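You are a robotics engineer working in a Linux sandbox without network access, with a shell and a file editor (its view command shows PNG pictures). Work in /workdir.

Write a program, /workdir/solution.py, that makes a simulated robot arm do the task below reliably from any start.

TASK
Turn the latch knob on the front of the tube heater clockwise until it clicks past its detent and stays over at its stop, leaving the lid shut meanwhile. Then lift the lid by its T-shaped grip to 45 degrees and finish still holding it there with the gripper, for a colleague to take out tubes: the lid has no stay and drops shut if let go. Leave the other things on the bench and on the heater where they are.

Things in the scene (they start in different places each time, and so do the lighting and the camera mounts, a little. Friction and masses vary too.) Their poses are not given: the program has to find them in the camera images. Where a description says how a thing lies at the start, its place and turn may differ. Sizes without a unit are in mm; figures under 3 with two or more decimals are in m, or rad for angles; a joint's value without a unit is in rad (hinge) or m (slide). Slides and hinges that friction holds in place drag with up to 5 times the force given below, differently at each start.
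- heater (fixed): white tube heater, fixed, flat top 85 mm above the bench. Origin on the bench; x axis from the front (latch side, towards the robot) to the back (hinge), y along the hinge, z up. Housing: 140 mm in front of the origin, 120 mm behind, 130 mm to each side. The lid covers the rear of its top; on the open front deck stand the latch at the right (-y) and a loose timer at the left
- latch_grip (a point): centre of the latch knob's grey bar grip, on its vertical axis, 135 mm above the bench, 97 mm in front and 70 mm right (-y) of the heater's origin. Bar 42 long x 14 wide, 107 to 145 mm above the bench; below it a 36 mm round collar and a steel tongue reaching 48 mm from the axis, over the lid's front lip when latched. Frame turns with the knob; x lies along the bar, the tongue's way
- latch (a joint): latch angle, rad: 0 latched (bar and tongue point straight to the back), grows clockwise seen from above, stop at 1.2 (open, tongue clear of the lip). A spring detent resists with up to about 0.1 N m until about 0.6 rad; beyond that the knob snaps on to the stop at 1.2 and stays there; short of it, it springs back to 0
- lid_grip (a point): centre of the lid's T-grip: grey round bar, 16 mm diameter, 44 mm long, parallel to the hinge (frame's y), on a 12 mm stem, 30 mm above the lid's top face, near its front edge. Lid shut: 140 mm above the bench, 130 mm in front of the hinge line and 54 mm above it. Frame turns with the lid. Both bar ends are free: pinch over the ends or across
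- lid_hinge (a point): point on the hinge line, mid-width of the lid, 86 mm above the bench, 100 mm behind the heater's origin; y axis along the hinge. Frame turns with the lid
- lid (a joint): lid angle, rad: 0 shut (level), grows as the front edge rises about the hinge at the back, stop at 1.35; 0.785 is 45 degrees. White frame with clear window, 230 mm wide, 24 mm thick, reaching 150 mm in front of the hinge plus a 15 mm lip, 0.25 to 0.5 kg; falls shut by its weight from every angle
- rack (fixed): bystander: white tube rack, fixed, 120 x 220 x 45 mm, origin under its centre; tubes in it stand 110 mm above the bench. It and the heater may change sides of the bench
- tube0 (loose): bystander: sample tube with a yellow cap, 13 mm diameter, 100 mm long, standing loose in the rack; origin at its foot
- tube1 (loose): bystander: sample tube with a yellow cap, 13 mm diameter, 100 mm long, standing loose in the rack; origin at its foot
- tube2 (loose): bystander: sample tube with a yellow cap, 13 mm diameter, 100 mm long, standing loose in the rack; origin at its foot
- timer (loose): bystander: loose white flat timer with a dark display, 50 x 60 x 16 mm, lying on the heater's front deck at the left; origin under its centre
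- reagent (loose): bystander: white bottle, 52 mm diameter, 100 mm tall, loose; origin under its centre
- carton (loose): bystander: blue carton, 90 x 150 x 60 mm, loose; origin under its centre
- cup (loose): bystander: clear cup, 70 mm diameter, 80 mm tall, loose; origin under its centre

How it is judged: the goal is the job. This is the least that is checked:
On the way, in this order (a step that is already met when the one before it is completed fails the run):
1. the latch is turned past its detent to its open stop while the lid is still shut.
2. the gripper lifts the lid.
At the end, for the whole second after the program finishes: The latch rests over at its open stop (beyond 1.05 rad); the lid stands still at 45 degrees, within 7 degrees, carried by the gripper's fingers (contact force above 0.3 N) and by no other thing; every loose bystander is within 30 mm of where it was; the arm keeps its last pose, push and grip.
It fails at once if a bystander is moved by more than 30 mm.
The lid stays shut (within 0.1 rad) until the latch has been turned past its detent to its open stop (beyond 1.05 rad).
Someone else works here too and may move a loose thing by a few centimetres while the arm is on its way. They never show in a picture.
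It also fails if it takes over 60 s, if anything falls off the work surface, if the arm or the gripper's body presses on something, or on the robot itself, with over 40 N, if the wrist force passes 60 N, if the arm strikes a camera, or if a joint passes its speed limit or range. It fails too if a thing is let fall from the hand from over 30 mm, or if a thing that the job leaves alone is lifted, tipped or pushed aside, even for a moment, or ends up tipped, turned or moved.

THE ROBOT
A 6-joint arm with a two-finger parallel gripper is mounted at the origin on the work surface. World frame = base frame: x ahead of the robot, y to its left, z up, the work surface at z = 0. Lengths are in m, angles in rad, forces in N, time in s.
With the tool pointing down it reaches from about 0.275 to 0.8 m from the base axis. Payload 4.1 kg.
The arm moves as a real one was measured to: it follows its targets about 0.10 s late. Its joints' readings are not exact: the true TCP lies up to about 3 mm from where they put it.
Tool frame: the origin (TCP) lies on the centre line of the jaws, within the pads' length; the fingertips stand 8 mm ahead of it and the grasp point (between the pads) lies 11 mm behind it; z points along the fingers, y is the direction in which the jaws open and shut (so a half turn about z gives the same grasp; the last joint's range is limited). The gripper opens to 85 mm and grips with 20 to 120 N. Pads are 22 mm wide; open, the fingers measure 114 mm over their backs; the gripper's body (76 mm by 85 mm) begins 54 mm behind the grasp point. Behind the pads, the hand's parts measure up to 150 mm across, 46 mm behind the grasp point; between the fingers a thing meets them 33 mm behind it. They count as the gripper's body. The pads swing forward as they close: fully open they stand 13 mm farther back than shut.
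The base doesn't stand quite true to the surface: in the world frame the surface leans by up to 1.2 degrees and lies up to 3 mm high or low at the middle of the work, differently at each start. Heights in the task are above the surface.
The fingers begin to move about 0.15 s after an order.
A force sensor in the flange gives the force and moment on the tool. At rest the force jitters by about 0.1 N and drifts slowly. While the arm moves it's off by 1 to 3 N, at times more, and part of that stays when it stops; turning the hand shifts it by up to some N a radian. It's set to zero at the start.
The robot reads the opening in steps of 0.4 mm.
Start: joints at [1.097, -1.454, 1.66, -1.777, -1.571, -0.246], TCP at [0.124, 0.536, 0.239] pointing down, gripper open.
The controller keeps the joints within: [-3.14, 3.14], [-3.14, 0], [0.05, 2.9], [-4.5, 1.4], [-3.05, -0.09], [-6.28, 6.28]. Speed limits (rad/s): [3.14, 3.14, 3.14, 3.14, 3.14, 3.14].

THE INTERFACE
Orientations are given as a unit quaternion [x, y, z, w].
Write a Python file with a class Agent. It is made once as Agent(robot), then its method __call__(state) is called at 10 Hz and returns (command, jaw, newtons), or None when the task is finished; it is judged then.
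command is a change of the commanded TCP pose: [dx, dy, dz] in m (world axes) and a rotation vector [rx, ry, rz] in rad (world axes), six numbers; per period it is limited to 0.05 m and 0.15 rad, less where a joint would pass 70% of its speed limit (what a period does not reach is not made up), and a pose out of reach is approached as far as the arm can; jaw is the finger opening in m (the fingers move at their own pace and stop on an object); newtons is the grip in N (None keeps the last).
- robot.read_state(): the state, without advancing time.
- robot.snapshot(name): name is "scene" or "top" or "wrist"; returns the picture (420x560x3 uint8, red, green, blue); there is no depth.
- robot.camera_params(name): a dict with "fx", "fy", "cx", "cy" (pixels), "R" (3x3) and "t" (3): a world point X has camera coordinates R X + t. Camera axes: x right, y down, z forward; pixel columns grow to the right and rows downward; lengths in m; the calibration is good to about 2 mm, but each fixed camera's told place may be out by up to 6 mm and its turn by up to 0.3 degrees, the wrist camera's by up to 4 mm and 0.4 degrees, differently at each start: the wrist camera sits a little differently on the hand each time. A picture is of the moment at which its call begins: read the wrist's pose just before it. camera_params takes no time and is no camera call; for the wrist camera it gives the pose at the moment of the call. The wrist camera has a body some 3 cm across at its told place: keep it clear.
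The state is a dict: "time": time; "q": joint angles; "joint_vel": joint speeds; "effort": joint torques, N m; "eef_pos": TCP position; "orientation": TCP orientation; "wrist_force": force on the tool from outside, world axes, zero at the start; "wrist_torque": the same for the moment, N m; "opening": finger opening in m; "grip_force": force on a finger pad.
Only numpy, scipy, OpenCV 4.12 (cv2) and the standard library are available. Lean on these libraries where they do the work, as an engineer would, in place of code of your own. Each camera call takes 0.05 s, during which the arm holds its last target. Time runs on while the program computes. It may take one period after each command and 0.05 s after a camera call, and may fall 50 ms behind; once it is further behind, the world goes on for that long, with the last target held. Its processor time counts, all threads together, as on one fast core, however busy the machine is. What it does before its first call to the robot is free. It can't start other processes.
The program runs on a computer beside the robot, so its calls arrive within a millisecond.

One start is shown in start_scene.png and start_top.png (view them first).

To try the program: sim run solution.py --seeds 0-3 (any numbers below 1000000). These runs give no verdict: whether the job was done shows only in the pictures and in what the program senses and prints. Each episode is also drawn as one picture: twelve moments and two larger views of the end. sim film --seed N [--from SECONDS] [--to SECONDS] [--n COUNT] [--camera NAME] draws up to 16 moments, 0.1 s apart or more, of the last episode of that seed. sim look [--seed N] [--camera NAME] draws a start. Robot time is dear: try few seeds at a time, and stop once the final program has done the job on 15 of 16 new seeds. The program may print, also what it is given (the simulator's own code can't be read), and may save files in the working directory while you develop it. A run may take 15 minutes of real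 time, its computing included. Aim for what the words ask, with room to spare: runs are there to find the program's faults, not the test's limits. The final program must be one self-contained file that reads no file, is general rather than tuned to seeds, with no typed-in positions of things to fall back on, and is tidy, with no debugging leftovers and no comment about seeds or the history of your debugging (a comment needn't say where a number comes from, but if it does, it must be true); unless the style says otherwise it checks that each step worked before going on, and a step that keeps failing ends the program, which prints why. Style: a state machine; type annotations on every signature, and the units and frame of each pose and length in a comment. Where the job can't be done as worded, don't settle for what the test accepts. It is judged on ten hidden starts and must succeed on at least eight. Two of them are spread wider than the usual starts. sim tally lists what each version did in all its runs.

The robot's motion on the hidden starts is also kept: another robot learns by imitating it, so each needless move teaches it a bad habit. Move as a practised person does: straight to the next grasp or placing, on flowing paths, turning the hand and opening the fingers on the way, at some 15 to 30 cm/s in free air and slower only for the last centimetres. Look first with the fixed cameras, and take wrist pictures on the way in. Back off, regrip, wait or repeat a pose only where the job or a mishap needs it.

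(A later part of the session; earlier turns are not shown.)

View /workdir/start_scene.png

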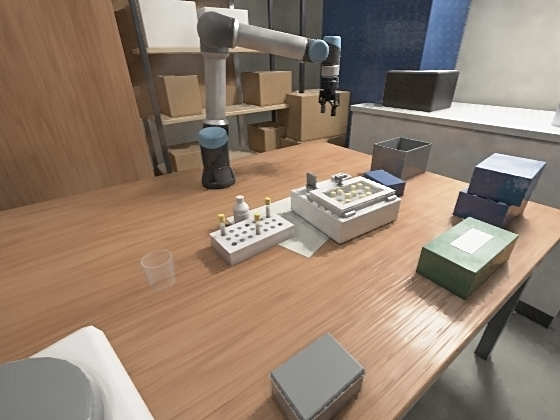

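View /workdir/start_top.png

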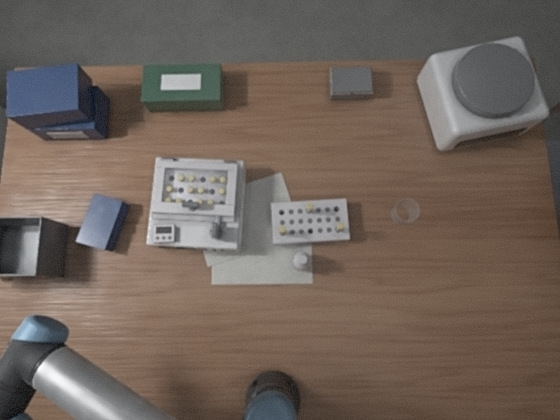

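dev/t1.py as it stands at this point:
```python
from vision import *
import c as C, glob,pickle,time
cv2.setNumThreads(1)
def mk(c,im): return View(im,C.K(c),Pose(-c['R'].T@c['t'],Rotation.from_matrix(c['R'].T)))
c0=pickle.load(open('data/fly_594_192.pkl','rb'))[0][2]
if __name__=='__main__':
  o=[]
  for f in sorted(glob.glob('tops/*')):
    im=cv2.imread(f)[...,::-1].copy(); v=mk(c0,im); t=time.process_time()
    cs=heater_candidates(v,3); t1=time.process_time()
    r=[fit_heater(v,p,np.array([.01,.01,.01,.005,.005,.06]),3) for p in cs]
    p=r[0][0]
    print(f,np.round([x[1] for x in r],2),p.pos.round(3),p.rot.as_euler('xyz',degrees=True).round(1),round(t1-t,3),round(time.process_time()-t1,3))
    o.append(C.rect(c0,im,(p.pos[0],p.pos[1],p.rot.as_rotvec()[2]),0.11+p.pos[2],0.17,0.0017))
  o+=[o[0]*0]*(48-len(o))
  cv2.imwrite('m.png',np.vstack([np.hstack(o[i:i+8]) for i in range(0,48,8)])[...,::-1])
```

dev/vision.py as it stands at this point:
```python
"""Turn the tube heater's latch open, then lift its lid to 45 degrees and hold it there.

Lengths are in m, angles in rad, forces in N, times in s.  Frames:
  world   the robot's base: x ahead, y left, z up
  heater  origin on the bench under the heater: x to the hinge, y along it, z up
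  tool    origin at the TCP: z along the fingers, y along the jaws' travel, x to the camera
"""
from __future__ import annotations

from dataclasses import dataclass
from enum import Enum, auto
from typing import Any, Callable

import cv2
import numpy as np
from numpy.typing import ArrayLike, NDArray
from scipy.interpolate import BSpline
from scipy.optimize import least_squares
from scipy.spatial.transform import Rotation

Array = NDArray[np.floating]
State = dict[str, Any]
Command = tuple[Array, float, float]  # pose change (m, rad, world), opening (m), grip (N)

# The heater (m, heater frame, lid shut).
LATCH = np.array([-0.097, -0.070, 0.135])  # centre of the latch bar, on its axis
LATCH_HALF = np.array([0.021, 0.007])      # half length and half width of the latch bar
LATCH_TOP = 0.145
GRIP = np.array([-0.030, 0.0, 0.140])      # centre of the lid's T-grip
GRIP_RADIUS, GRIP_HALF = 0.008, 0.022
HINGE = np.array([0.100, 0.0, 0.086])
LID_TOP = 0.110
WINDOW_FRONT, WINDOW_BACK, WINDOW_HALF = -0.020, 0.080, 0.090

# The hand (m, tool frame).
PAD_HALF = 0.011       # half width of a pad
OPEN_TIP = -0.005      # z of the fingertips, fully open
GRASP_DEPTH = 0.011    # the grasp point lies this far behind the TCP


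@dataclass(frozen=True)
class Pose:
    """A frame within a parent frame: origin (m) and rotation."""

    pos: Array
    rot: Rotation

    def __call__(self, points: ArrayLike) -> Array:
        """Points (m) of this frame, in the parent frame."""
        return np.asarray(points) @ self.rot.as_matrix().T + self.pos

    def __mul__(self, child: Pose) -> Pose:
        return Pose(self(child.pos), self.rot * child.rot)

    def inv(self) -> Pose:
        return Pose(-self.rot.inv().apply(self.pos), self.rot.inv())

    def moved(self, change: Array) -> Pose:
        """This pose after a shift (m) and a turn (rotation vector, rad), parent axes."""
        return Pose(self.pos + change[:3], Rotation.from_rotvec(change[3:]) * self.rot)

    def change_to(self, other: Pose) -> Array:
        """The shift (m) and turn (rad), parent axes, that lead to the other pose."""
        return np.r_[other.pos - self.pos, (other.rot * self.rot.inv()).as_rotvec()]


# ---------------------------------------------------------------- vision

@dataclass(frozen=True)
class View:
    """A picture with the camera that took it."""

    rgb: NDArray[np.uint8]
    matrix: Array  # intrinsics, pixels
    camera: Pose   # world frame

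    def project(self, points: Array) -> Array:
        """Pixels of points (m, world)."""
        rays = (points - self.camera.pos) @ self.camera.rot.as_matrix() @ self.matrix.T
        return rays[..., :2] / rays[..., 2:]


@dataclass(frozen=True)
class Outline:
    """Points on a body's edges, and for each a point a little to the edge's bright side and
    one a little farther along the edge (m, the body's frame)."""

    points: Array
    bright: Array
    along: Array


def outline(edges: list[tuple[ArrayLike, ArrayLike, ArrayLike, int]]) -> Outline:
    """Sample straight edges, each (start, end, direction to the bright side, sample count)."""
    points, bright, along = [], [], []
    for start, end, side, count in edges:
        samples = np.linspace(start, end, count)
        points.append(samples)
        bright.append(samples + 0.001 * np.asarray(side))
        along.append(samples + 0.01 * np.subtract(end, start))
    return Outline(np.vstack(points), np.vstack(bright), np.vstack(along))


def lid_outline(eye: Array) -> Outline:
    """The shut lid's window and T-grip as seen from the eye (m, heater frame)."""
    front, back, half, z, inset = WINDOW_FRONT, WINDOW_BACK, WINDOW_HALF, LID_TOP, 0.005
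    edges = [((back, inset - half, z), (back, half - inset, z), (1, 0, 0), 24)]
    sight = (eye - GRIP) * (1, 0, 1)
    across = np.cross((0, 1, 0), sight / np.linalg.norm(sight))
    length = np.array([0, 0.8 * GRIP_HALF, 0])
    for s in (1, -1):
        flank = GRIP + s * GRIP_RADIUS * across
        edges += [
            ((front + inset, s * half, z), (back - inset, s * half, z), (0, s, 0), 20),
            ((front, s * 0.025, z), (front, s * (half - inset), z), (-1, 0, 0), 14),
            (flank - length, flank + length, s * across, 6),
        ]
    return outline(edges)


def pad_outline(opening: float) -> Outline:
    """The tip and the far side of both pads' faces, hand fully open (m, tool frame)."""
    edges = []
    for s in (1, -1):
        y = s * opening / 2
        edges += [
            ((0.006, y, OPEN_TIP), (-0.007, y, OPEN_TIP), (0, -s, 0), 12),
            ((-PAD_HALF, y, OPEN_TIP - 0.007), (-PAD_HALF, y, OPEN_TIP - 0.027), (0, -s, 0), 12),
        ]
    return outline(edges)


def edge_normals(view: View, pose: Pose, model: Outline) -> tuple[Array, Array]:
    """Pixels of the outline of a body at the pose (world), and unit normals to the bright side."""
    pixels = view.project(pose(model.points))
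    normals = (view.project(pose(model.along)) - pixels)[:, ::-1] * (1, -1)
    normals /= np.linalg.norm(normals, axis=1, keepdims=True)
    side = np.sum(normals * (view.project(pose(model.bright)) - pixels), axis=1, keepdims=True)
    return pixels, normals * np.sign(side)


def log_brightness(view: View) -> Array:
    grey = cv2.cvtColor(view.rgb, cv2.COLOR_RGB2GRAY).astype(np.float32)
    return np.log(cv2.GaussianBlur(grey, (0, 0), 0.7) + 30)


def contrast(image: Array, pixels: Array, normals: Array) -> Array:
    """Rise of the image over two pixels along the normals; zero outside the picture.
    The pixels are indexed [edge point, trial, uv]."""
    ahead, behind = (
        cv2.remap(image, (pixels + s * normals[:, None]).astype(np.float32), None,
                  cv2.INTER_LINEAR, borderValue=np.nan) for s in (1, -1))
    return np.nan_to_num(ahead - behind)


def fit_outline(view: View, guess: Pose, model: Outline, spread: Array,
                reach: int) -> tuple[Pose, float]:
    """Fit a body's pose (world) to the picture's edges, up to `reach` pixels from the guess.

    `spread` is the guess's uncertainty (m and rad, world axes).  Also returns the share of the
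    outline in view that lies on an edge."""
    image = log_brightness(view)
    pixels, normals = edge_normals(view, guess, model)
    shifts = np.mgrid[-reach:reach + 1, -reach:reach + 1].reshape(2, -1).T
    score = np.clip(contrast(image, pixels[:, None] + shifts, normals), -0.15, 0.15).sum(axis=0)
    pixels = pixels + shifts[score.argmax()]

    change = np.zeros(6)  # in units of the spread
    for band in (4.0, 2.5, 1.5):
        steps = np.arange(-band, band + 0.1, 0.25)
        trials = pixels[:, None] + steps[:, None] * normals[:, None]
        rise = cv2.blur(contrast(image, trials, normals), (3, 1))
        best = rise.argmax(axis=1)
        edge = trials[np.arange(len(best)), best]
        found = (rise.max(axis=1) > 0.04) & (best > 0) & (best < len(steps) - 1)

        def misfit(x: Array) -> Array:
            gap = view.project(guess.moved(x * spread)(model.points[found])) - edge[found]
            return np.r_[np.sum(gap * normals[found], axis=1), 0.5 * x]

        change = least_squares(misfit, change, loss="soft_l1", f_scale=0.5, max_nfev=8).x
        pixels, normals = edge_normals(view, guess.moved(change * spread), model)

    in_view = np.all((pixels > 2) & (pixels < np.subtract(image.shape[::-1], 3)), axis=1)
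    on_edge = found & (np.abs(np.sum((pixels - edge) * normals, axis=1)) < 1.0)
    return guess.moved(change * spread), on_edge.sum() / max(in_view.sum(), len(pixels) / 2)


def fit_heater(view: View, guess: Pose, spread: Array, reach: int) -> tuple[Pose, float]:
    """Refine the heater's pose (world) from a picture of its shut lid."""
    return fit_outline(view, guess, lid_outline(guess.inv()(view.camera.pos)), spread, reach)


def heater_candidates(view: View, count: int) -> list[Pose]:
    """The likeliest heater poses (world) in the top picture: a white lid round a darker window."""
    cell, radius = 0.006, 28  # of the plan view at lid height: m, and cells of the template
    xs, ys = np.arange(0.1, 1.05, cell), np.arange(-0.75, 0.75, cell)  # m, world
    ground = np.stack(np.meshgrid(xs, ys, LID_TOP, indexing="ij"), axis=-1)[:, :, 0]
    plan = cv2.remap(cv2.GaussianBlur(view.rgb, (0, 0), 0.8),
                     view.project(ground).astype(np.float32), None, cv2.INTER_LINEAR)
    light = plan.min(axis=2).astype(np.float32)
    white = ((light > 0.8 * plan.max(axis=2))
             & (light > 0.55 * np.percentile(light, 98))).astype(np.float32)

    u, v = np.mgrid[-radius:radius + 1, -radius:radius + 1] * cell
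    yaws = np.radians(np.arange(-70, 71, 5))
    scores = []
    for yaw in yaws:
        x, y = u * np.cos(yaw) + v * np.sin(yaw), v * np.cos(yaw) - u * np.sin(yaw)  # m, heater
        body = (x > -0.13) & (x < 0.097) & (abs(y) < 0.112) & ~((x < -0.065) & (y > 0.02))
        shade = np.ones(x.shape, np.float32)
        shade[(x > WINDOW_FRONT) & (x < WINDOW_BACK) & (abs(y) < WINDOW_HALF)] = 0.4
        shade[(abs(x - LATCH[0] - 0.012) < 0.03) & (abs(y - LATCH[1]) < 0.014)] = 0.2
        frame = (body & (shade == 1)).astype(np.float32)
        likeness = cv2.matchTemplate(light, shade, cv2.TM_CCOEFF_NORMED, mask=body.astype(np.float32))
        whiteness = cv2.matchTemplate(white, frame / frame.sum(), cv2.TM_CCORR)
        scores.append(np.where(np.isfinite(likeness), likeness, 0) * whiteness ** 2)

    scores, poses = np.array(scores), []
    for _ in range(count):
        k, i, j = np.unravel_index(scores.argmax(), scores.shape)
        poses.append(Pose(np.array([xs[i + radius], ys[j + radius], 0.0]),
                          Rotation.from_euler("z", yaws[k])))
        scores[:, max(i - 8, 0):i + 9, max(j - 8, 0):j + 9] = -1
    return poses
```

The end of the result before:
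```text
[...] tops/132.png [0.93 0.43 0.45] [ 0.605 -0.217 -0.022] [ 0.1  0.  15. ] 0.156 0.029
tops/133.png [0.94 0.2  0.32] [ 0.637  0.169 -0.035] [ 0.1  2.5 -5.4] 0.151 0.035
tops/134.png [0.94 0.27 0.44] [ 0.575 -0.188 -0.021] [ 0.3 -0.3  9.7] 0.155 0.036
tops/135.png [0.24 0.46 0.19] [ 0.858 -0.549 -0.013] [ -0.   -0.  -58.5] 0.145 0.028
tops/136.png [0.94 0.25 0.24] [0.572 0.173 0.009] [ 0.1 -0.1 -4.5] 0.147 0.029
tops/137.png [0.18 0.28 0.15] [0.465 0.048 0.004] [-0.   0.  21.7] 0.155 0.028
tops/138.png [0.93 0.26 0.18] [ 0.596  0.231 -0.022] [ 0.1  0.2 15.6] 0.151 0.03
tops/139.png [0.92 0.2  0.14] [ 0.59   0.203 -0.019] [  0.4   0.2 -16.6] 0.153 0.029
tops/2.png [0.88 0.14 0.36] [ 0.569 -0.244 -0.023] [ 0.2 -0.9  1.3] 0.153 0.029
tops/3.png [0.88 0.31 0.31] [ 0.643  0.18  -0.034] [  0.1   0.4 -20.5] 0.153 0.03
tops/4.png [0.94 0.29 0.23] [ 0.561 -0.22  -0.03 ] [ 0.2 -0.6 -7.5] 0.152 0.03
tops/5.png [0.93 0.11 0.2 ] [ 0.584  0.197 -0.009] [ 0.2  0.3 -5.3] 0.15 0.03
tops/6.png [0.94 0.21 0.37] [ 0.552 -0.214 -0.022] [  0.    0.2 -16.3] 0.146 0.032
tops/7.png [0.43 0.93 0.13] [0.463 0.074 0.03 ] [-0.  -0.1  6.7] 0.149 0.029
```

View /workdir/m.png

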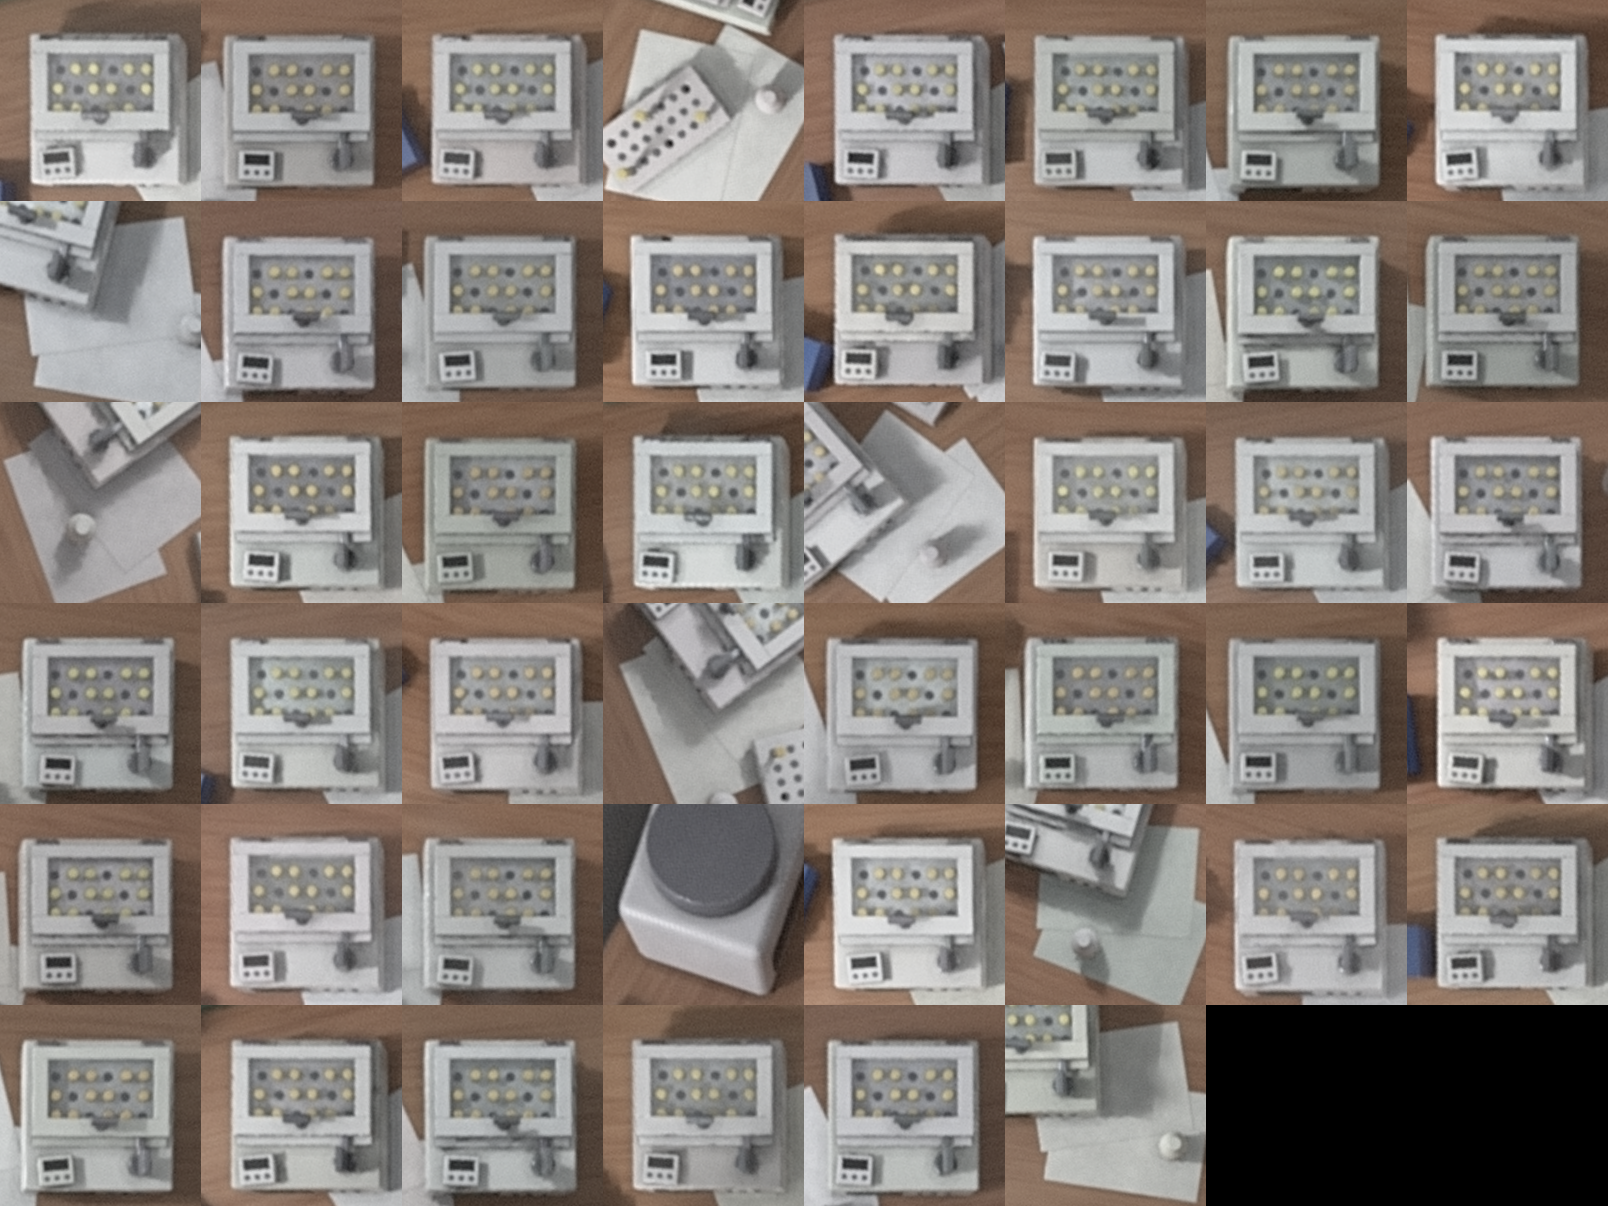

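```bash
cd /workdir; python3 - <<'E'
s=open('dev/vision.py').read()
s=s[:s.index('def heater_candidates')]+'''def heater_candidates(view: View, count: int) -> list[Pose]:
    """The likeliest heater poses (world) in the top picture: a dark window in a white frame."""
    cell, radius = 0.005, 26  # plan view at lid height: m per cell, and the kernels' cells
    xs, ys = np.arange(0.15, 1.0, cell), np.arange(-0.65, 0.65, cell)  # m, world
    ground = np.stack(np.meshgrid(xs, ys, LID_TOP, indexing="ij"), axis=-1)[:, :, 0]
    pixels = view.project(ground).astype(np.float32)
    slopes = np.gradient(cv2.remap(log_brightness(view), pixels, None, cv2.INTER_LINEAR))
    slopes = slopes / (np.hypot(*slopes) + np.float32(0.05))
    plan = cv2.remap(view.rgb, pixels, None, cv2.INTER_LINEAR)
    colourless = (plan.min(axis=2) > 0.75 * plan.max(axis=2)).astype(np.float32)

    model = lid_outline(GRIP + (0, 0, 1))
    turns = Rotation.from_euler("z", np.arange(-76, 77, 4)[:, None], degrees=True)
    scores = []
    for turn in turns:
        normals = turn.apply(model.bright - model.points) / 0.001
        rim = turn.apply(model.points)
        kernels = np.zeros((3, 2 * radius + 1, 2 * radius + 1), np.float32)
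        for kernel, points, weights in zip(kernels, (rim, rim, rim + 0.01 * normals),
                                           (normals[:, 0], normals[:, 1], 1.0)):
            np.add.at(kernel, tuple(np.rint(points[:, :2] / cell).astype(int).T + radius), weights)
        along_x, along_y, frame = (cv2.filter2D(image, -1, kernel)
                                   for image, kernel in zip((*slopes, colourless), kernels))
        scores.append((along_x + along_y) * frame)

    scores, poses = np.array(scores), []
    for _ in range(count):
        k, i, j = np.unravel_index(scores.argmax(), scores.shape)
        poses.append(Pose(np.array([xs[i], ys[j], 0.0]), turns[k]))
        scores[:, max(i - 8, 0):i + 9, max(j - 8, 0):j + 9] = -np.inf
    return poses
'''
open('dev/vision.py','w').write(s)
E
OMP_NUM_THREADS=1 python3 dev/t1.py | cut -c1-120
cat > dev/t2.py <<'E'
from t1 import *
np.set_printoptions(suppress=True,linewidth=200)
def hand(st): return Pose(st['eef_pos'],Rotation.from_quat(st['orientation']))
for f in sorted(glob.glob('data/fly*')):
    L=pickle.load(open(f,'rb')); v=mk(*L[0][2:]); p,q=fit_heater(v,heater_candidates(v,1)[0],np.array([.01,.01,.003,.005,.005,.06]),3)
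    print(f,q,(p.pos*1e3).round(1),p.rot.as_euler('xyz',degrees=True).round(2))
    W=[l for l in L if l[0]=='wrist']
    n,st,c,im=W[0]; h=hand(st); t=time.process_time()
    h2,q=fit_outline(mk(c,im),h,pad_outline(st['opening']),np.array([.005]*3+[1e-6]*3),16)
    d=h.inv()(h2.pos); print(' hand',q,(d*1e3).round(2),time.process_time()-t)
    if '950' in f: continue
    for corr in (0,1):
      for n,st,c,im in W[4:]:
        v=mk(c,im); v=View(v.rgb,v.matrix,Pose(v.camera.pos-corr*hand(st).rot.apply(d),v.camera.rot));t=time.process_time()
        p2,q=fit_heater(v,p,np.array([.01,.01,.01,.012,.012,.02]),14)
        print('  ',round(q,2),(p2(LATCH)*1e3).round(1),p2.rot.as_euler('xyz',degrees=True).round(2),'tcp',st['eef_pos'].round(3),np.abs(st['joint_vel']).max().round(2),round(time.process_time()-t,3))
      print()
E
OMP_NUM_THREADS=1 python3 dev/t2.py
```

```text
tops/100.png [0.92 0.47 0.42] [ 0.612  0.222 -0.015] [  0.2   0.2 -14.9] 0.36 0.033
tops/101.png [0.91 0.34 0.36] [ 0.586 -0.208  0.005] [ 0.  -0.3  2. ] 0.354 0.03
tops/102.png [0.9  0.42 0.44] [ 0.557  0.22  -0.032] [ 0.   0.2 -6. ] 0.342 0.03
tops/103.png [0.91 0.48 0.62] [ 0.642 -0.233 -0.006] [ 0.3 -0.9 12.8] 0.36 0.036
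tops/104.png [0.88 0.4  0.4 ] [0.619 0.218 0.012] [  0.1  -0.  -13.5] 0.36 0.032
tops/105.png [0.89 0.57 0.3 ] [0.614 0.214 0.002] [ 0.1  0.2 -2.2] 0.357 0.035
tops/106.png [0.94 0.55 0.55] [ 0.635 -0.246 -0.029] [ 0.1 -0.1 -0.1] 0.355 0.031
tops/107.png [0.95 0.31 0.4 ] [ 0.616  0.211 -0.029] [0.1 0.8 7.8] 0.35 0.032
tops/108.png [0.9  0.38 0.23] [0.611 0.19  0.009] [ 0.   0.1 -8.8] 0.352 0.032
tops/109.png [0.9  0.51 0.28] [ 0.605 -0.229 -0.026] [ 0.2 -1.2 -7.7] 0.351 0.03
tops/110.png [0.9 0.3 0.5] [ 0.562 -0.212 -0.022] [ 0.1 -0.1 -0.3] 0.348 0.032
tops/111.png [0.9  0.69 0.28] [ 0.551  0.182 -0.017] [0.1 0.  5.7] 0.345 0.03
tops/112.png [0.93 0.25 0.42] [ 0.576  0.224 -0.012] [  0.2   0.2 -17.5] 0.349 0.031
tops/113.png [0.94 0.32 0.38] [ 0.568  0.154 -0.029] [-0.   0.2 -1. ] 0.347 0.031
tops/114.png [0.9  0.43 0.61] [ 0.608 -0.217  0.003] [ 0.  -1.2  5.6] 0.339 0.033
tops/115.png [0.91 0.28 0.5 ] [ 0.57  -0.244  0.001] [ 0.1 -0.2 11.7] 0.34 0.034
tops/116.png [0.9  0.38 0.44] [0.565 0.225 0.02 ] [-0.2 -1.1 16.7] 0.348 0.029
tops/117.png [0.87 0.22 0.32] [ 0.602  0.168 -0.012] [ 0.2  1.1 -5.2] 0.36 0.033
tops/118.png [0.94 0.32 0.34] [ 0.613 -0.267 -0.01 ] [ 0.1 -0.5 -8.5] 0.35 0.029
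tops/119.png [0.94 0.44 0.37] [ 0.63   0.197 -0.004] [ -0.    0.  -12.1] 0.341 0.031
tops/120.png [0.91 0.42 0.32] [ 0.614  0.174 -0.01 ] [-0.  -0.1  5.3] 0.344 0.029
tops/121.png [0.88 0.43 0.32] [ 0.577  0.194 -0.018] [0.1 0.3 4.2] 0.341 0.026
tops/122.png [0.9  0.24 0.39] [ 0.628  0.17  -0.025] [-0.1  0.  -9. ] 0.337 0.029
tops/123.png [0.95 0.62 0.46] [ 0.57  -0.192 -0.04 ] [  0.1  -0.3 -11.4] 0.344 0.03
tops/124.png [0.94 0.53 0.43] [ 0.601 -0.205 -0.004] [ 0.  -0.7  8.7] 0.34 0.031
tops/125.png [0.88 0.39 0.52] [ 0.627  0.19  -0.002] [  0.   -0.1 -10. ] 0.347 0.03
tops/126.png [0.95 0.39 0.35] [ 0.569  0.227 -0.021] [ 0.   0.1 16.7] 0.343 0.029
tops/127.png [0.91 0.47 0.48] [ 0.546  0.187 -0.008] [-0.  -0.1 12.9] 0.346 0.033
tops/128.png [0.96 0.38 0.21] [ 0.58  -0.206 -0.026] [ 0.2 -1.2 -3.5] 0.338 0.03
tops/129.png [0.92 0.44 0.56] [ 0.602 -0.219 -0.022] [ 0.1 -0.1 14.4] 0.344 0.029
tops/130.png [0.89 0.51 0.36] [ 0.596 -0.21  -0.047] [ 0.   0.3 -4.1] 0.334 0.033
tops/131.png [0.89 0.38 0.44] [ 0.623  0.19  -0.019] [ -0.1  -0.1 -12.9] 0.34 0.03
tops/132.png [0.93 0.44 0.48] [ 0.605 -0.217 -0.022] [ 0.1 -0.  14.9] 0.35 0.031
tops/133.png [0.93 0.33 0.42] [ 0.637  0.17  -0.035] [ 0.2  2.4 -5.4] 0.339 0.031
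tops/134.png [0.95 0.65 0.27] [ 0.575 -0.188 -0.022] [ 0.3 -0.4  9.6] 0.339 0.034
tops/135.png [0.91 0.62 0.37] [ 0.578  0.19  -0.019] [ 0.   0.  17.9] 0.34 0.033
tops/136.png [0.94 0.45 0.39] [0.573 0.173 0.008] [ 0.1 -0.2 -4.6] 0.348 0.03
tops/137.png [0.89 0.34 0.43] [ 0.633  0.17  -0.018] [-0.1 -0.3  5. ] 0.348 0.031
tops/138.png [0.92 0.42 0.4 ] [ 0.596  0.231 -0.022] [ 0.1  0.2 15.7] 0.345 0.029
tops/139.png [0.92 0.37 0.29] [ 0.59   0.203 -0.02 ] [  0.5   0.3 -16.6] 0.333 0.032
tops/2.png [0.88 0.35 0.48] [ 0.569 -0.244 -0.023] [ 0.2 -0.7  1.2] 0.344 0.036
tops/3.png [0.88 0.48 0.35] [ 0.643  0.18  -0.034] [  0.1   0.5 -20.5] 0.359 0.035
tops/4.png [0.94 0.72 0.46] [ 0.561 -0.22  -0.03 ] [ 0.2 -0.5 -7.5] 0.354 0.036
tops/5.png [0.93 0.38 0.58] [ 0.584  0.197 -0.009] [ 0.2  0.3 -5.3] 0.353 0.034
tops/6.png [0.94 0.31 0.58] [ 0.552 -0.215 -0.022] [  0.    0.1 -16.3] 0.354 0.035
tops/7.png [0.93 0.25 0.26] [0.578 0.24  0.008] [0.2 0.2 7.7] 0.348 0.03
data/fly_562_-204.pkl 0.8942307692307693 [ 564.5 -204.   -13.5] [ 0.08  0.08 15.6 ]
 hand 0.9375 [-1.55 -1.37 -3.01] 0.012402658999999927
   0.65 [ 491.4 -310.4  128. ] [ 0.16 -0.16 15.45] tcp [0.353 0.026 0.279] 0.93 0.012
   0.69 [ 492.6 -310.8  124.4] [ 1.06  0.04 15.27] tcp [ 0.426 -0.141  0.292] 0.51 0.015
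   0.59 [ 489.4 -297.7  114.1] [-0.09 -0.94 15.07] tcp [ 0.469 -0.238  0.299] 0.22 0.012
   0.58 [ 489.6 -297.8  116.7] [-0.04 -0.65 15.09] tcp [ 0.473 -0.248  0.3  ] 0.0 0.012
   0.6 [ 489.5 -297.8  120.1] [ 0.01 -0.38 15.05] tcp [ 0.477 -0.26   0.286] 0.18 0.014
   0.72 [ 491.6 -304.6  114.1] [-0.16 -1.75 15.17] tcp [ 0.485 -0.292  0.246] 0.12 0.013
   0.75 [ 491.2 -303.9  118.7] [-0.04 -1.68 15.06] tcp [ 0.486 -0.297  0.24 ] 0.0 0.013
   0.77 [ 489.4 -296.   126.4] [ 0.07 -0.26 15.04] tcp [ 0.486 -0.297  0.18 ] 0.0 0.012
   0.62 [ 488.8 -298.8  130.1] [-0.5   1.26 15.32] tcp [ 0.533 -0.212  0.19 ] 0.0 0.012

   0.65 [ 492.5 -308.7  128.1] [ 0.18 -0.03 15.47] tcp [0.353 0.026 0.279] 0.93 0.012
   0.81 [ 492.8 -305.9  125.6] [ 1.55 -0.77 15.41] tcp [ 0.426 -0.141  0.292] 0.51 0.014
   0.93 [ 492.8 -304.2  129.8] [ 0.32 -0.15 15.13] tcp [ 0.469 -0.238  0.299] 0.22 0.015
   0.96 [ 492.9 -304.2  129.8] [ 0.33 -0.21 15.13] tcp [ 0.473 -0.248  0.3  ] 0.0 0.015
   1.15 [ 492.9 -304.   131.3] [ 0.36  0.54 15.11] tcp [ 0.477 -0.26   0.286] 0.18 0.017
   0.89 [ 493.4 -304.3  127.9] [ 0.09  0.28 15.08] tcp [ 0.485 -0.292  0.246] 0.12 0.015
   0.74 [ 493.1 -304.8  116.2] [-0.09 -1.58 15.05] tcp [ 0.486 -0.297  0.24 ] 0.0 0.012
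   0.8 [ 491.5 -298.6  118.1] [ 0.   -1.19 15.03] tcp [ 0.486 -0.297  0.18 ] 0.0 0.013
   0.59 [ 489.5 -300.4  122.5] [ 0.97  0.42 14.92] tcp [ 0.533 -0.212  0.19 ] 0.0 0.012

data/fly_594_192.pkl 0.9326923076923077 [597.7 194.5  -0.2] [  0.35   0.28 -16.8 ]
 hand 0.9791666666666666 [-2.23  2.37 -3.73] 0.009596496999999982
   0.42 [475.1 154.4 140.3] [  0.52   0.62 -17.26] tcp [0.366 0.316 0.279] 0.47 0.013
   0.94 [475.4 153.5 135.7] [  0.44   0.3  -17.11] tcp [0.445 0.244 0.292] 0.3 0.011
   0.97 [474.7 154.8 139.3] [  0.53   0.45 -17.02] tcp [0.49  0.202 0.299] 0.1 0.011
   0.95 [474.7 154.6 138.5] [  0.92   0.26 -16.95] tcp [0.495 0.198 0.3  ] 0.0 0.011
   0.92 [474.8 154.4 139.6] [  0.96   0.41 -16.92] tcp [0.492 0.187 0.286] 0.27 0.013
   0.97 [474.7 154.1 135.5] [  0.5   -0.37 -17.03] tcp [0.484 0.155 0.246] 0.17 0.011
   0.95 [474.8 154.1 135.7] [  0.48  -0.38 -17.05] tcp [0.482 0.15  0.24 ] 0.0 0.012
   0.95 [474.4 153.1 134.7] [  0.96  -0.76 -17.01] tcp [0.482 0.15  0.18 ] 0.0 0.011
   0.9 [474.5 155.1 140.3] [  0.93   0.61 -16.96] tcp [0.565 0.2   0.19 ] 0.0 0.012

   0.56 [483.6 144.5 121. ] [  0.21   2.32 -17.56] tcp [0.366 0.316 0.279] 0.47 0.011
   0.94 [477.8 155.8 132.2] [  0.37   0.31 -17.12] tcp [0.445 0.244 0.292] 0.3 0.011
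   0.97 [477.5 156.6 135.5] [  0.57   0.44 -17.01] tcp [0.49  0.202 0.299] 0.1 0.011
   0.95 [477.5 156.3 134.8] [  0.95   0.32 -16.94] tcp [0.495 0.198 0.3  ] 0.0 0.012
   0.9 [477.6 156.1 136.2] [  0.92   0.54 -16.92] tcp [0.492 0.187 0.286] 0.27 0.012
   0.95 [477.8 156.  138.2] [  0.63   0.06 -17.02] tcp [0.484 0.155 0.246] 0.17 0.011
   0.96 [477.8 155.9 137.6] [  0.75  -0.21 -17.05] tcp [0.482 0.15  0.24 ] 0.0 0.013
   0.95 [477.3 154.9 131.5] [  0.81  -0.67 -16.99] tcp [0.482 0.15  0.18 ] 0.0 0.013
   0.9 [477.3 156.8 136.7] [  0.9    0.64 -16.95] tcp [0.565 0.2   0.19 ] 0.0 0.013

data/fly_950_400.pkl 0.9134615384615384 [568.  195.7   1.1] [  0.13   0.   -14.37]
 hand 0.9583333333333334 [-2.98  1.96 -1.83] 0.009964587000000025
```

```bash
cd /workdir; cat > dev/t3.py <<'E'
from t1 import *
def draw(v,p,m,S=2):
    im=cv2.resize(v.rgb,None,fx=S,fy=S,interpolation=cv2.INTER_CUBIC)
    for u in v.project(p(m.points)): cv2.circle(im,tuple(np.rint((u+.5)*S-.5).astype(int)),1,(255,0,0),-1)
    return im
if __name__=='__main__':
  L=pickle.load(open('data/fly_562_-204.pkl','rb')); v=mk(*L[0][2:]); p,q=fit_heater(v,heater_candidates(v,1)[0],np.array([.01,.01,.003,.005,.005,.06]),3)
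  W=[l for l in L if l[0]=='wrist'];o=[]
  for i in (5,7,10,12):
    v=mk(*W[i][2:]);p2,q=fit_heater(v,p,np.array([.01,.01,.01,.012,.012,.02]),14)
    o.append(draw(v,p2,lid_outline(p2.inv()(v.camera.pos)),3)[:750,150:1500])
  cv2.imwrite('m.png',np.vstack([np.hstack(o[:2]),np.hstack(o[2:])])[...,::-1])
E
python3 dev/t3.py
```

View /workdir/m.png

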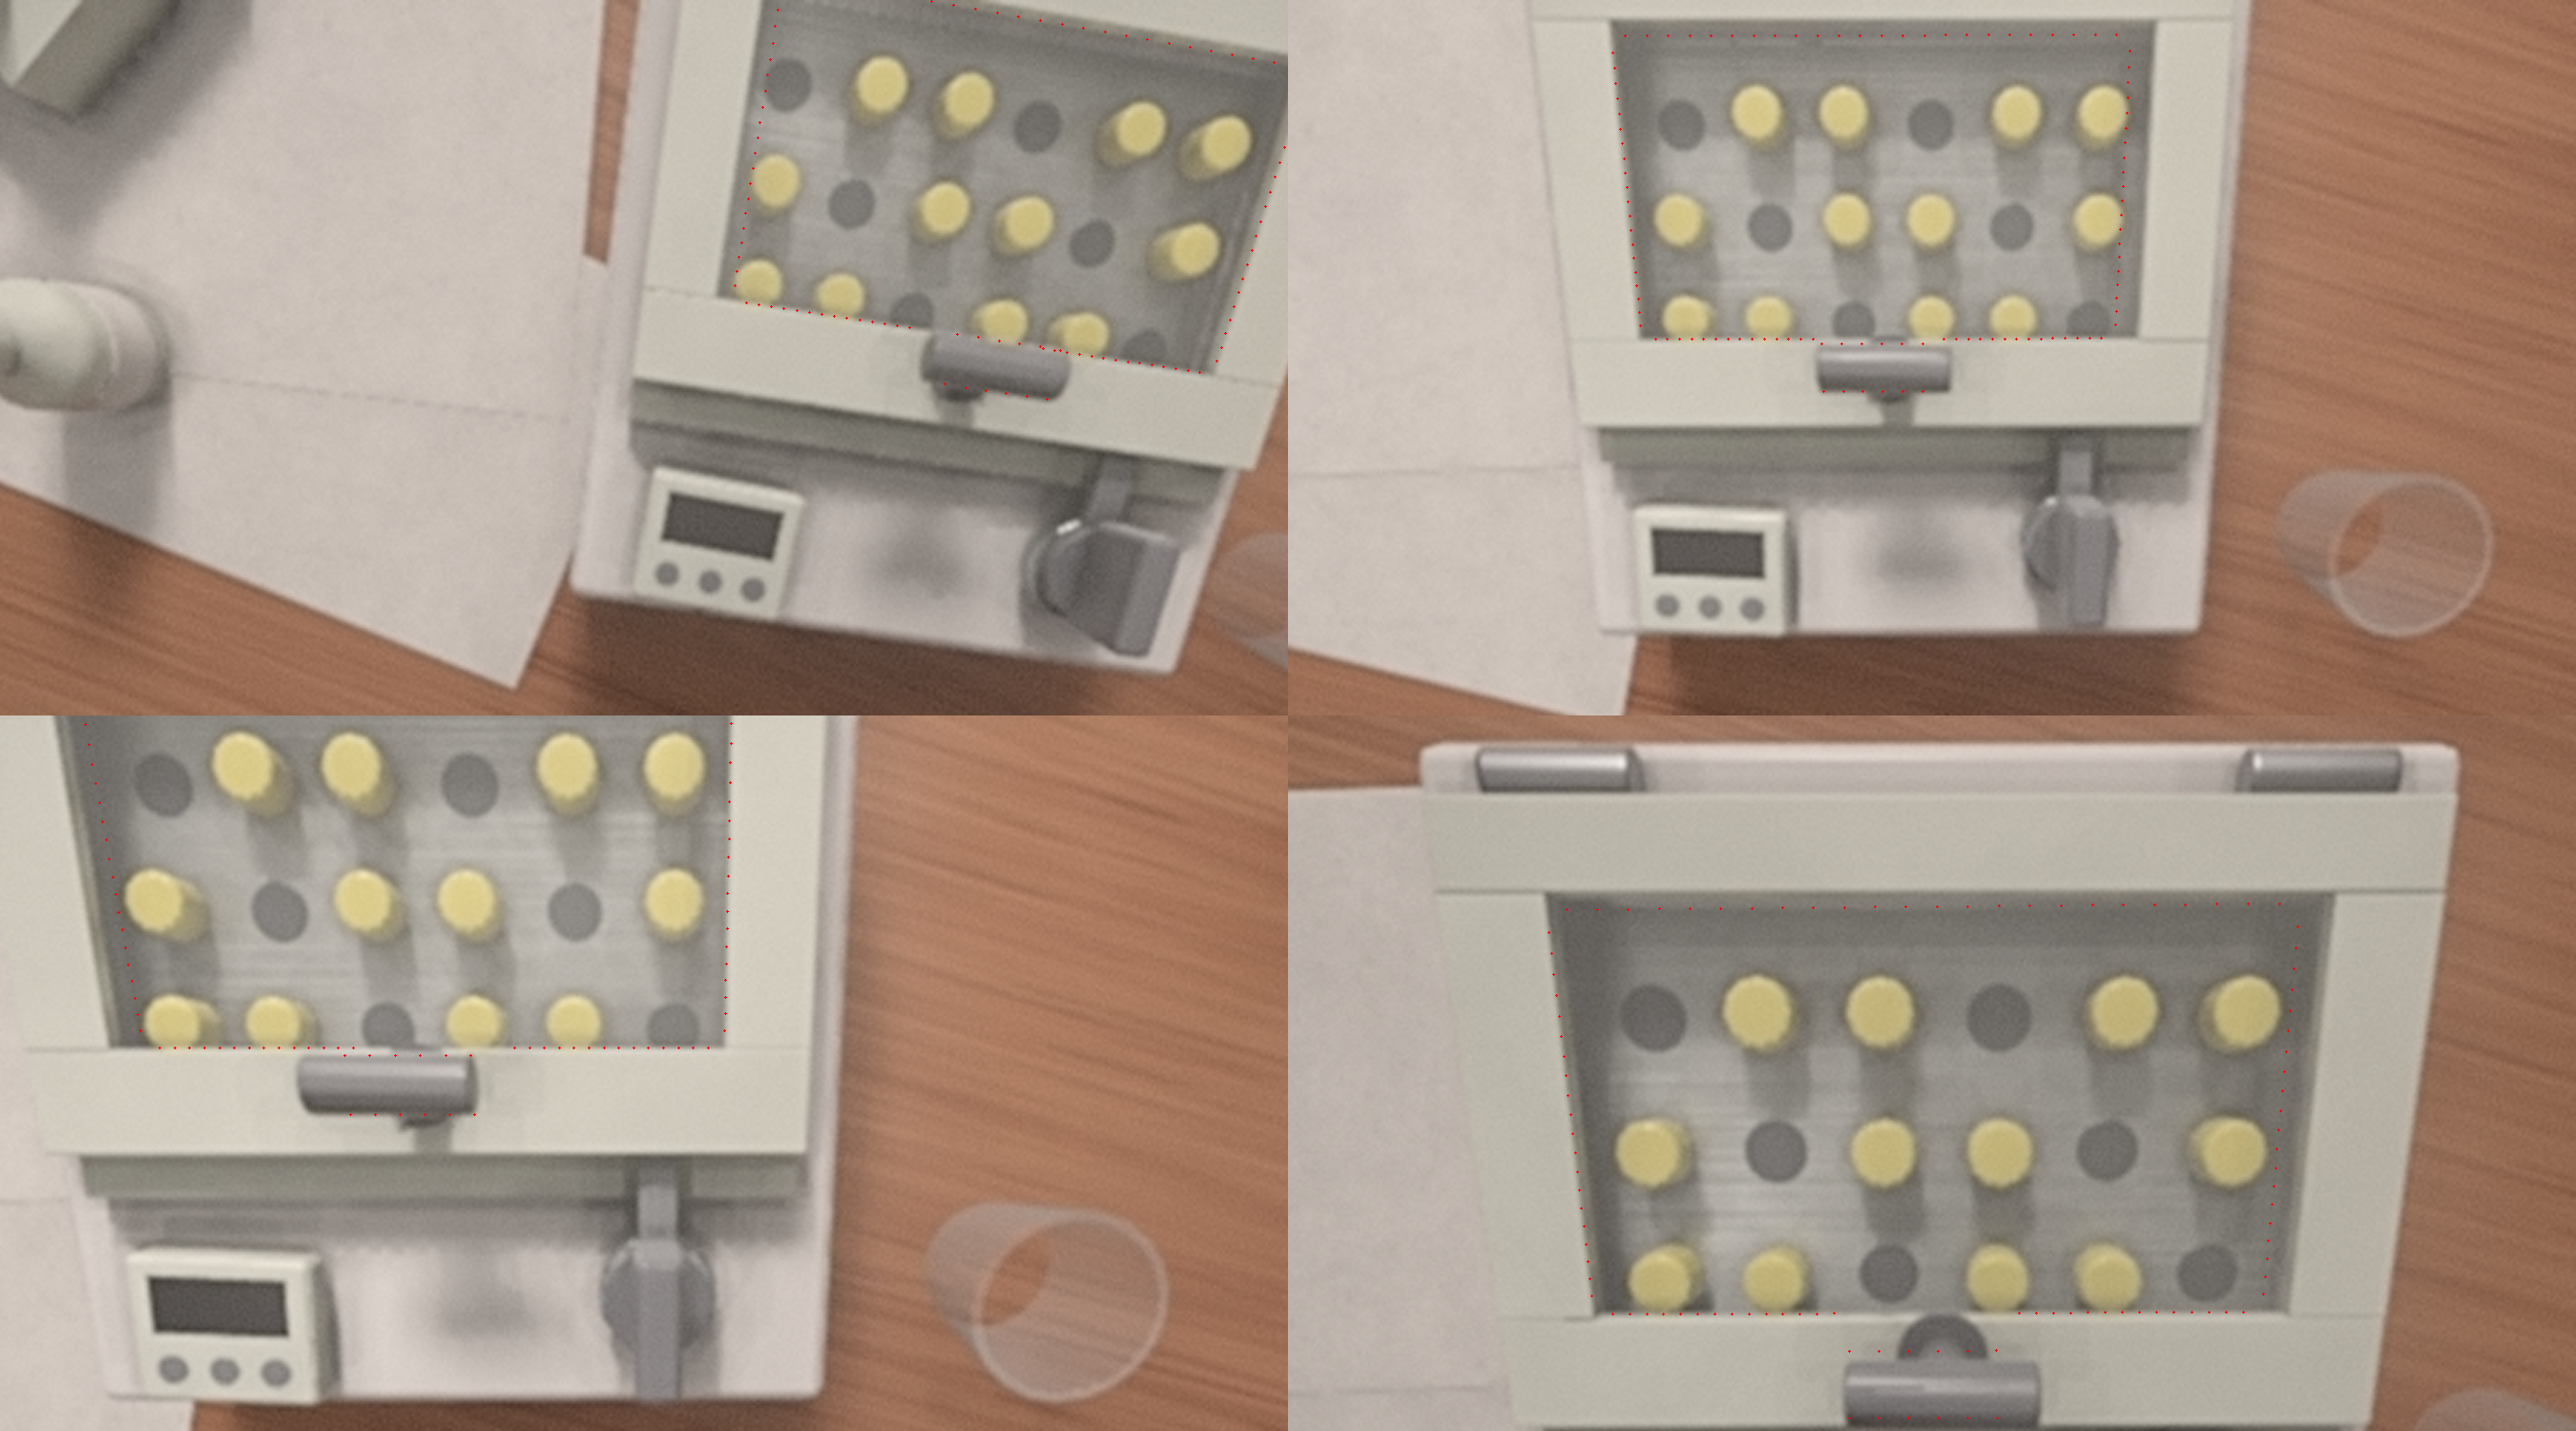

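```bash
cd /workdir; python3 - <<'E'
s=open('dev/vision.py').read()
s=s.replace('''    along: Array


def outline''','''    along: Array
    edge: NDArray[np.integer]  # which straight edge each point lies on


def outline''').replace("np.vstack(bright), np.vstack(along))","np.vstack(bright), np.vstack(along),\n                   np.repeat(np.arange(len(edges)), [len(p) for p in points]))")
a=s.index("    shifts = np.mgrid"); b=s.index("        def misfit")
s=s[:a]+'''    change = np.zeros(6)  # in units of the spread
    for band, whole_edges in ((reach, True), (3, True), (2, False), (1.5, False)):
        steps = np.arange(-band, band + 0.1, 0.25)
        trials = pixels[:, None] + steps[:, None] * normals[:, None]
        rise = cv2.blur(contrast(image, trials, normals), (3, 1))
        pooled = rise
        if whole_edges:
            pooled = np.array([np.clip(rise[model.edge == e], -0.25, 0.25).mean(axis=0)
                               for e in range(model.edge[-1] + 1)])[model.edge]
        best = pooled.argmax(axis=1)
        edge = trials[np.arange(len(best)), best]
        found = (rise[np.arange(len(best)), best] > 0.04) & (best > 0) & (best < len(steps) - 1)

'''+s[b:]
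s=s.replace("return guess.moved(change * spread), on_edge.sum() / max","return guess.moved(change * spread), (on_edge & in_view).sum() / max")
open('dev/vision.py','w').write(s)
E
sed -i 's/\[.01,.01,.003,/[.01,.01,.0005,/' dev/t2.py; sed -i 's/\[.005\]\*3+\[1e-6\]\*3),16/[.005]*3+[1e-6]*3),18/;s/for corr in (0,1)/for corr in (1,)/' dev/t2.py;OMP_NUM_THREADS=1 python3 dev/t2.py; OMP_NUM_THREADS=1 python3 dev/t1.py | cut -c1-32 | column -c 160
```

```text
data/fly_562_-204.pkl 0.8942307692307693 [ 559.4 -200.7   -0.5] [ 1.2   0.86 15.75]
 hand 0.9375 [-1.53 -1.37 -3.02] 0.013892479999999985
   0.65 [ 488.5 -301.4  137.5] [ 1.08  0.02 15.43] tcp [0.353 0.026 0.279] 0.93 0.011
   0.9 [ 492.3 -305.   133. ] [ 0.39  0.75 15.16] tcp [ 0.426 -0.141  0.292] 0.51 0.014
   0.93 [ 493.  -304.6  129.4] [ 0.68 -0.13 15.19] tcp [ 0.469 -0.238  0.299] 0.22 0.014
   0.96 [ 493.  -304.5  129.5] [ 0.58 -0.2  15.17] tcp [ 0.473 -0.248  0.3  ] 0.0 0.014
   0.91 [ 493.4 -304.4  132.1] [ 0.67  1.02 15.19] tcp [ 0.477 -0.26   0.286] 0.18 0.014
   0.74 [ 493.5 -305.6  116.9] [ 1.02 -1.12 15.18] tcp [ 0.485 -0.292  0.246] 0.12 0.014
   0.91 [ 493.7 -304.5  131.7] [ 1.26  0.84 15.08] tcp [ 0.486 -0.297  0.24 ] 0.0 0.014
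   0.59 [ 492.1 -298.6  129.8] [ 1.17  0.94 15.12] tcp [ 0.486 -0.297  0.18 ] 0.0 0.013
   0.55 [ 488.1 -294.1  124.5] [ 0.34 -3.18 15.09] tcp [ 0.533 -0.212  0.19 ] 0.0 0.013

data/fly_594_192.pkl 0.9326923076923077 [597.5 194.4  -0. ] [  0.28   0.28 -16.81]
 hand 0.9791666666666666 [-2.23  2.36 -3.71] 0.012978079999999892
   0.52 [485.5 149.2 121. ] [  0.17   2.59 -17.47] tcp [0.366 0.316 0.279] 0.47 0.013
   0.94 [477.8 155.8 132.2] [  0.36   0.37 -17.13] tcp [0.445 0.244 0.292] 0.3 0.014
   0.96 [477.5 156.7 135.8] [  0.45   0.48 -17.02] tcp [0.49  0.202 0.299] 0.1 0.012
   0.95 [477.5 156.3 134.8] [  0.91   0.28 -16.95] tcp [0.495 0.198 0.3  ] 0.0 0.013
   0.92 [477.6 156.1 136.4] [  0.9    0.57 -16.93] tcp [0.492 0.187 0.286] 0.27 0.013
   0.92 [477.9 156.  138.8] [  0.55   0.23 -17.02] tcp [0.484 0.155 0.246] 0.17 0.012
   0.95 [477.9 155.8 137.8] [  0.83  -0.07 -17.05] tcp [0.482 0.15  0.24 ] 0.0 0.013
   0.94 [477.4 154.9 132.2] [  0.64  -0.53 -16.99] tcp [0.482 0.15  0.18 ] 0.0 0.014
   0.89 [477.2 156.8 136.6] [  0.95   0.63 -16.96] tcp [0.565 0.2   0.19 ] 0.0 0.014

data/fly_950_400.pkl 0.9134615384615384 [568.4 195.9   0.1] [  0.18  -0.04 -14.32]
 hand 0.9583333333333334 [-2.97  1.98 -1.83] 0.011651639000000102
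bash: column: command not found
```

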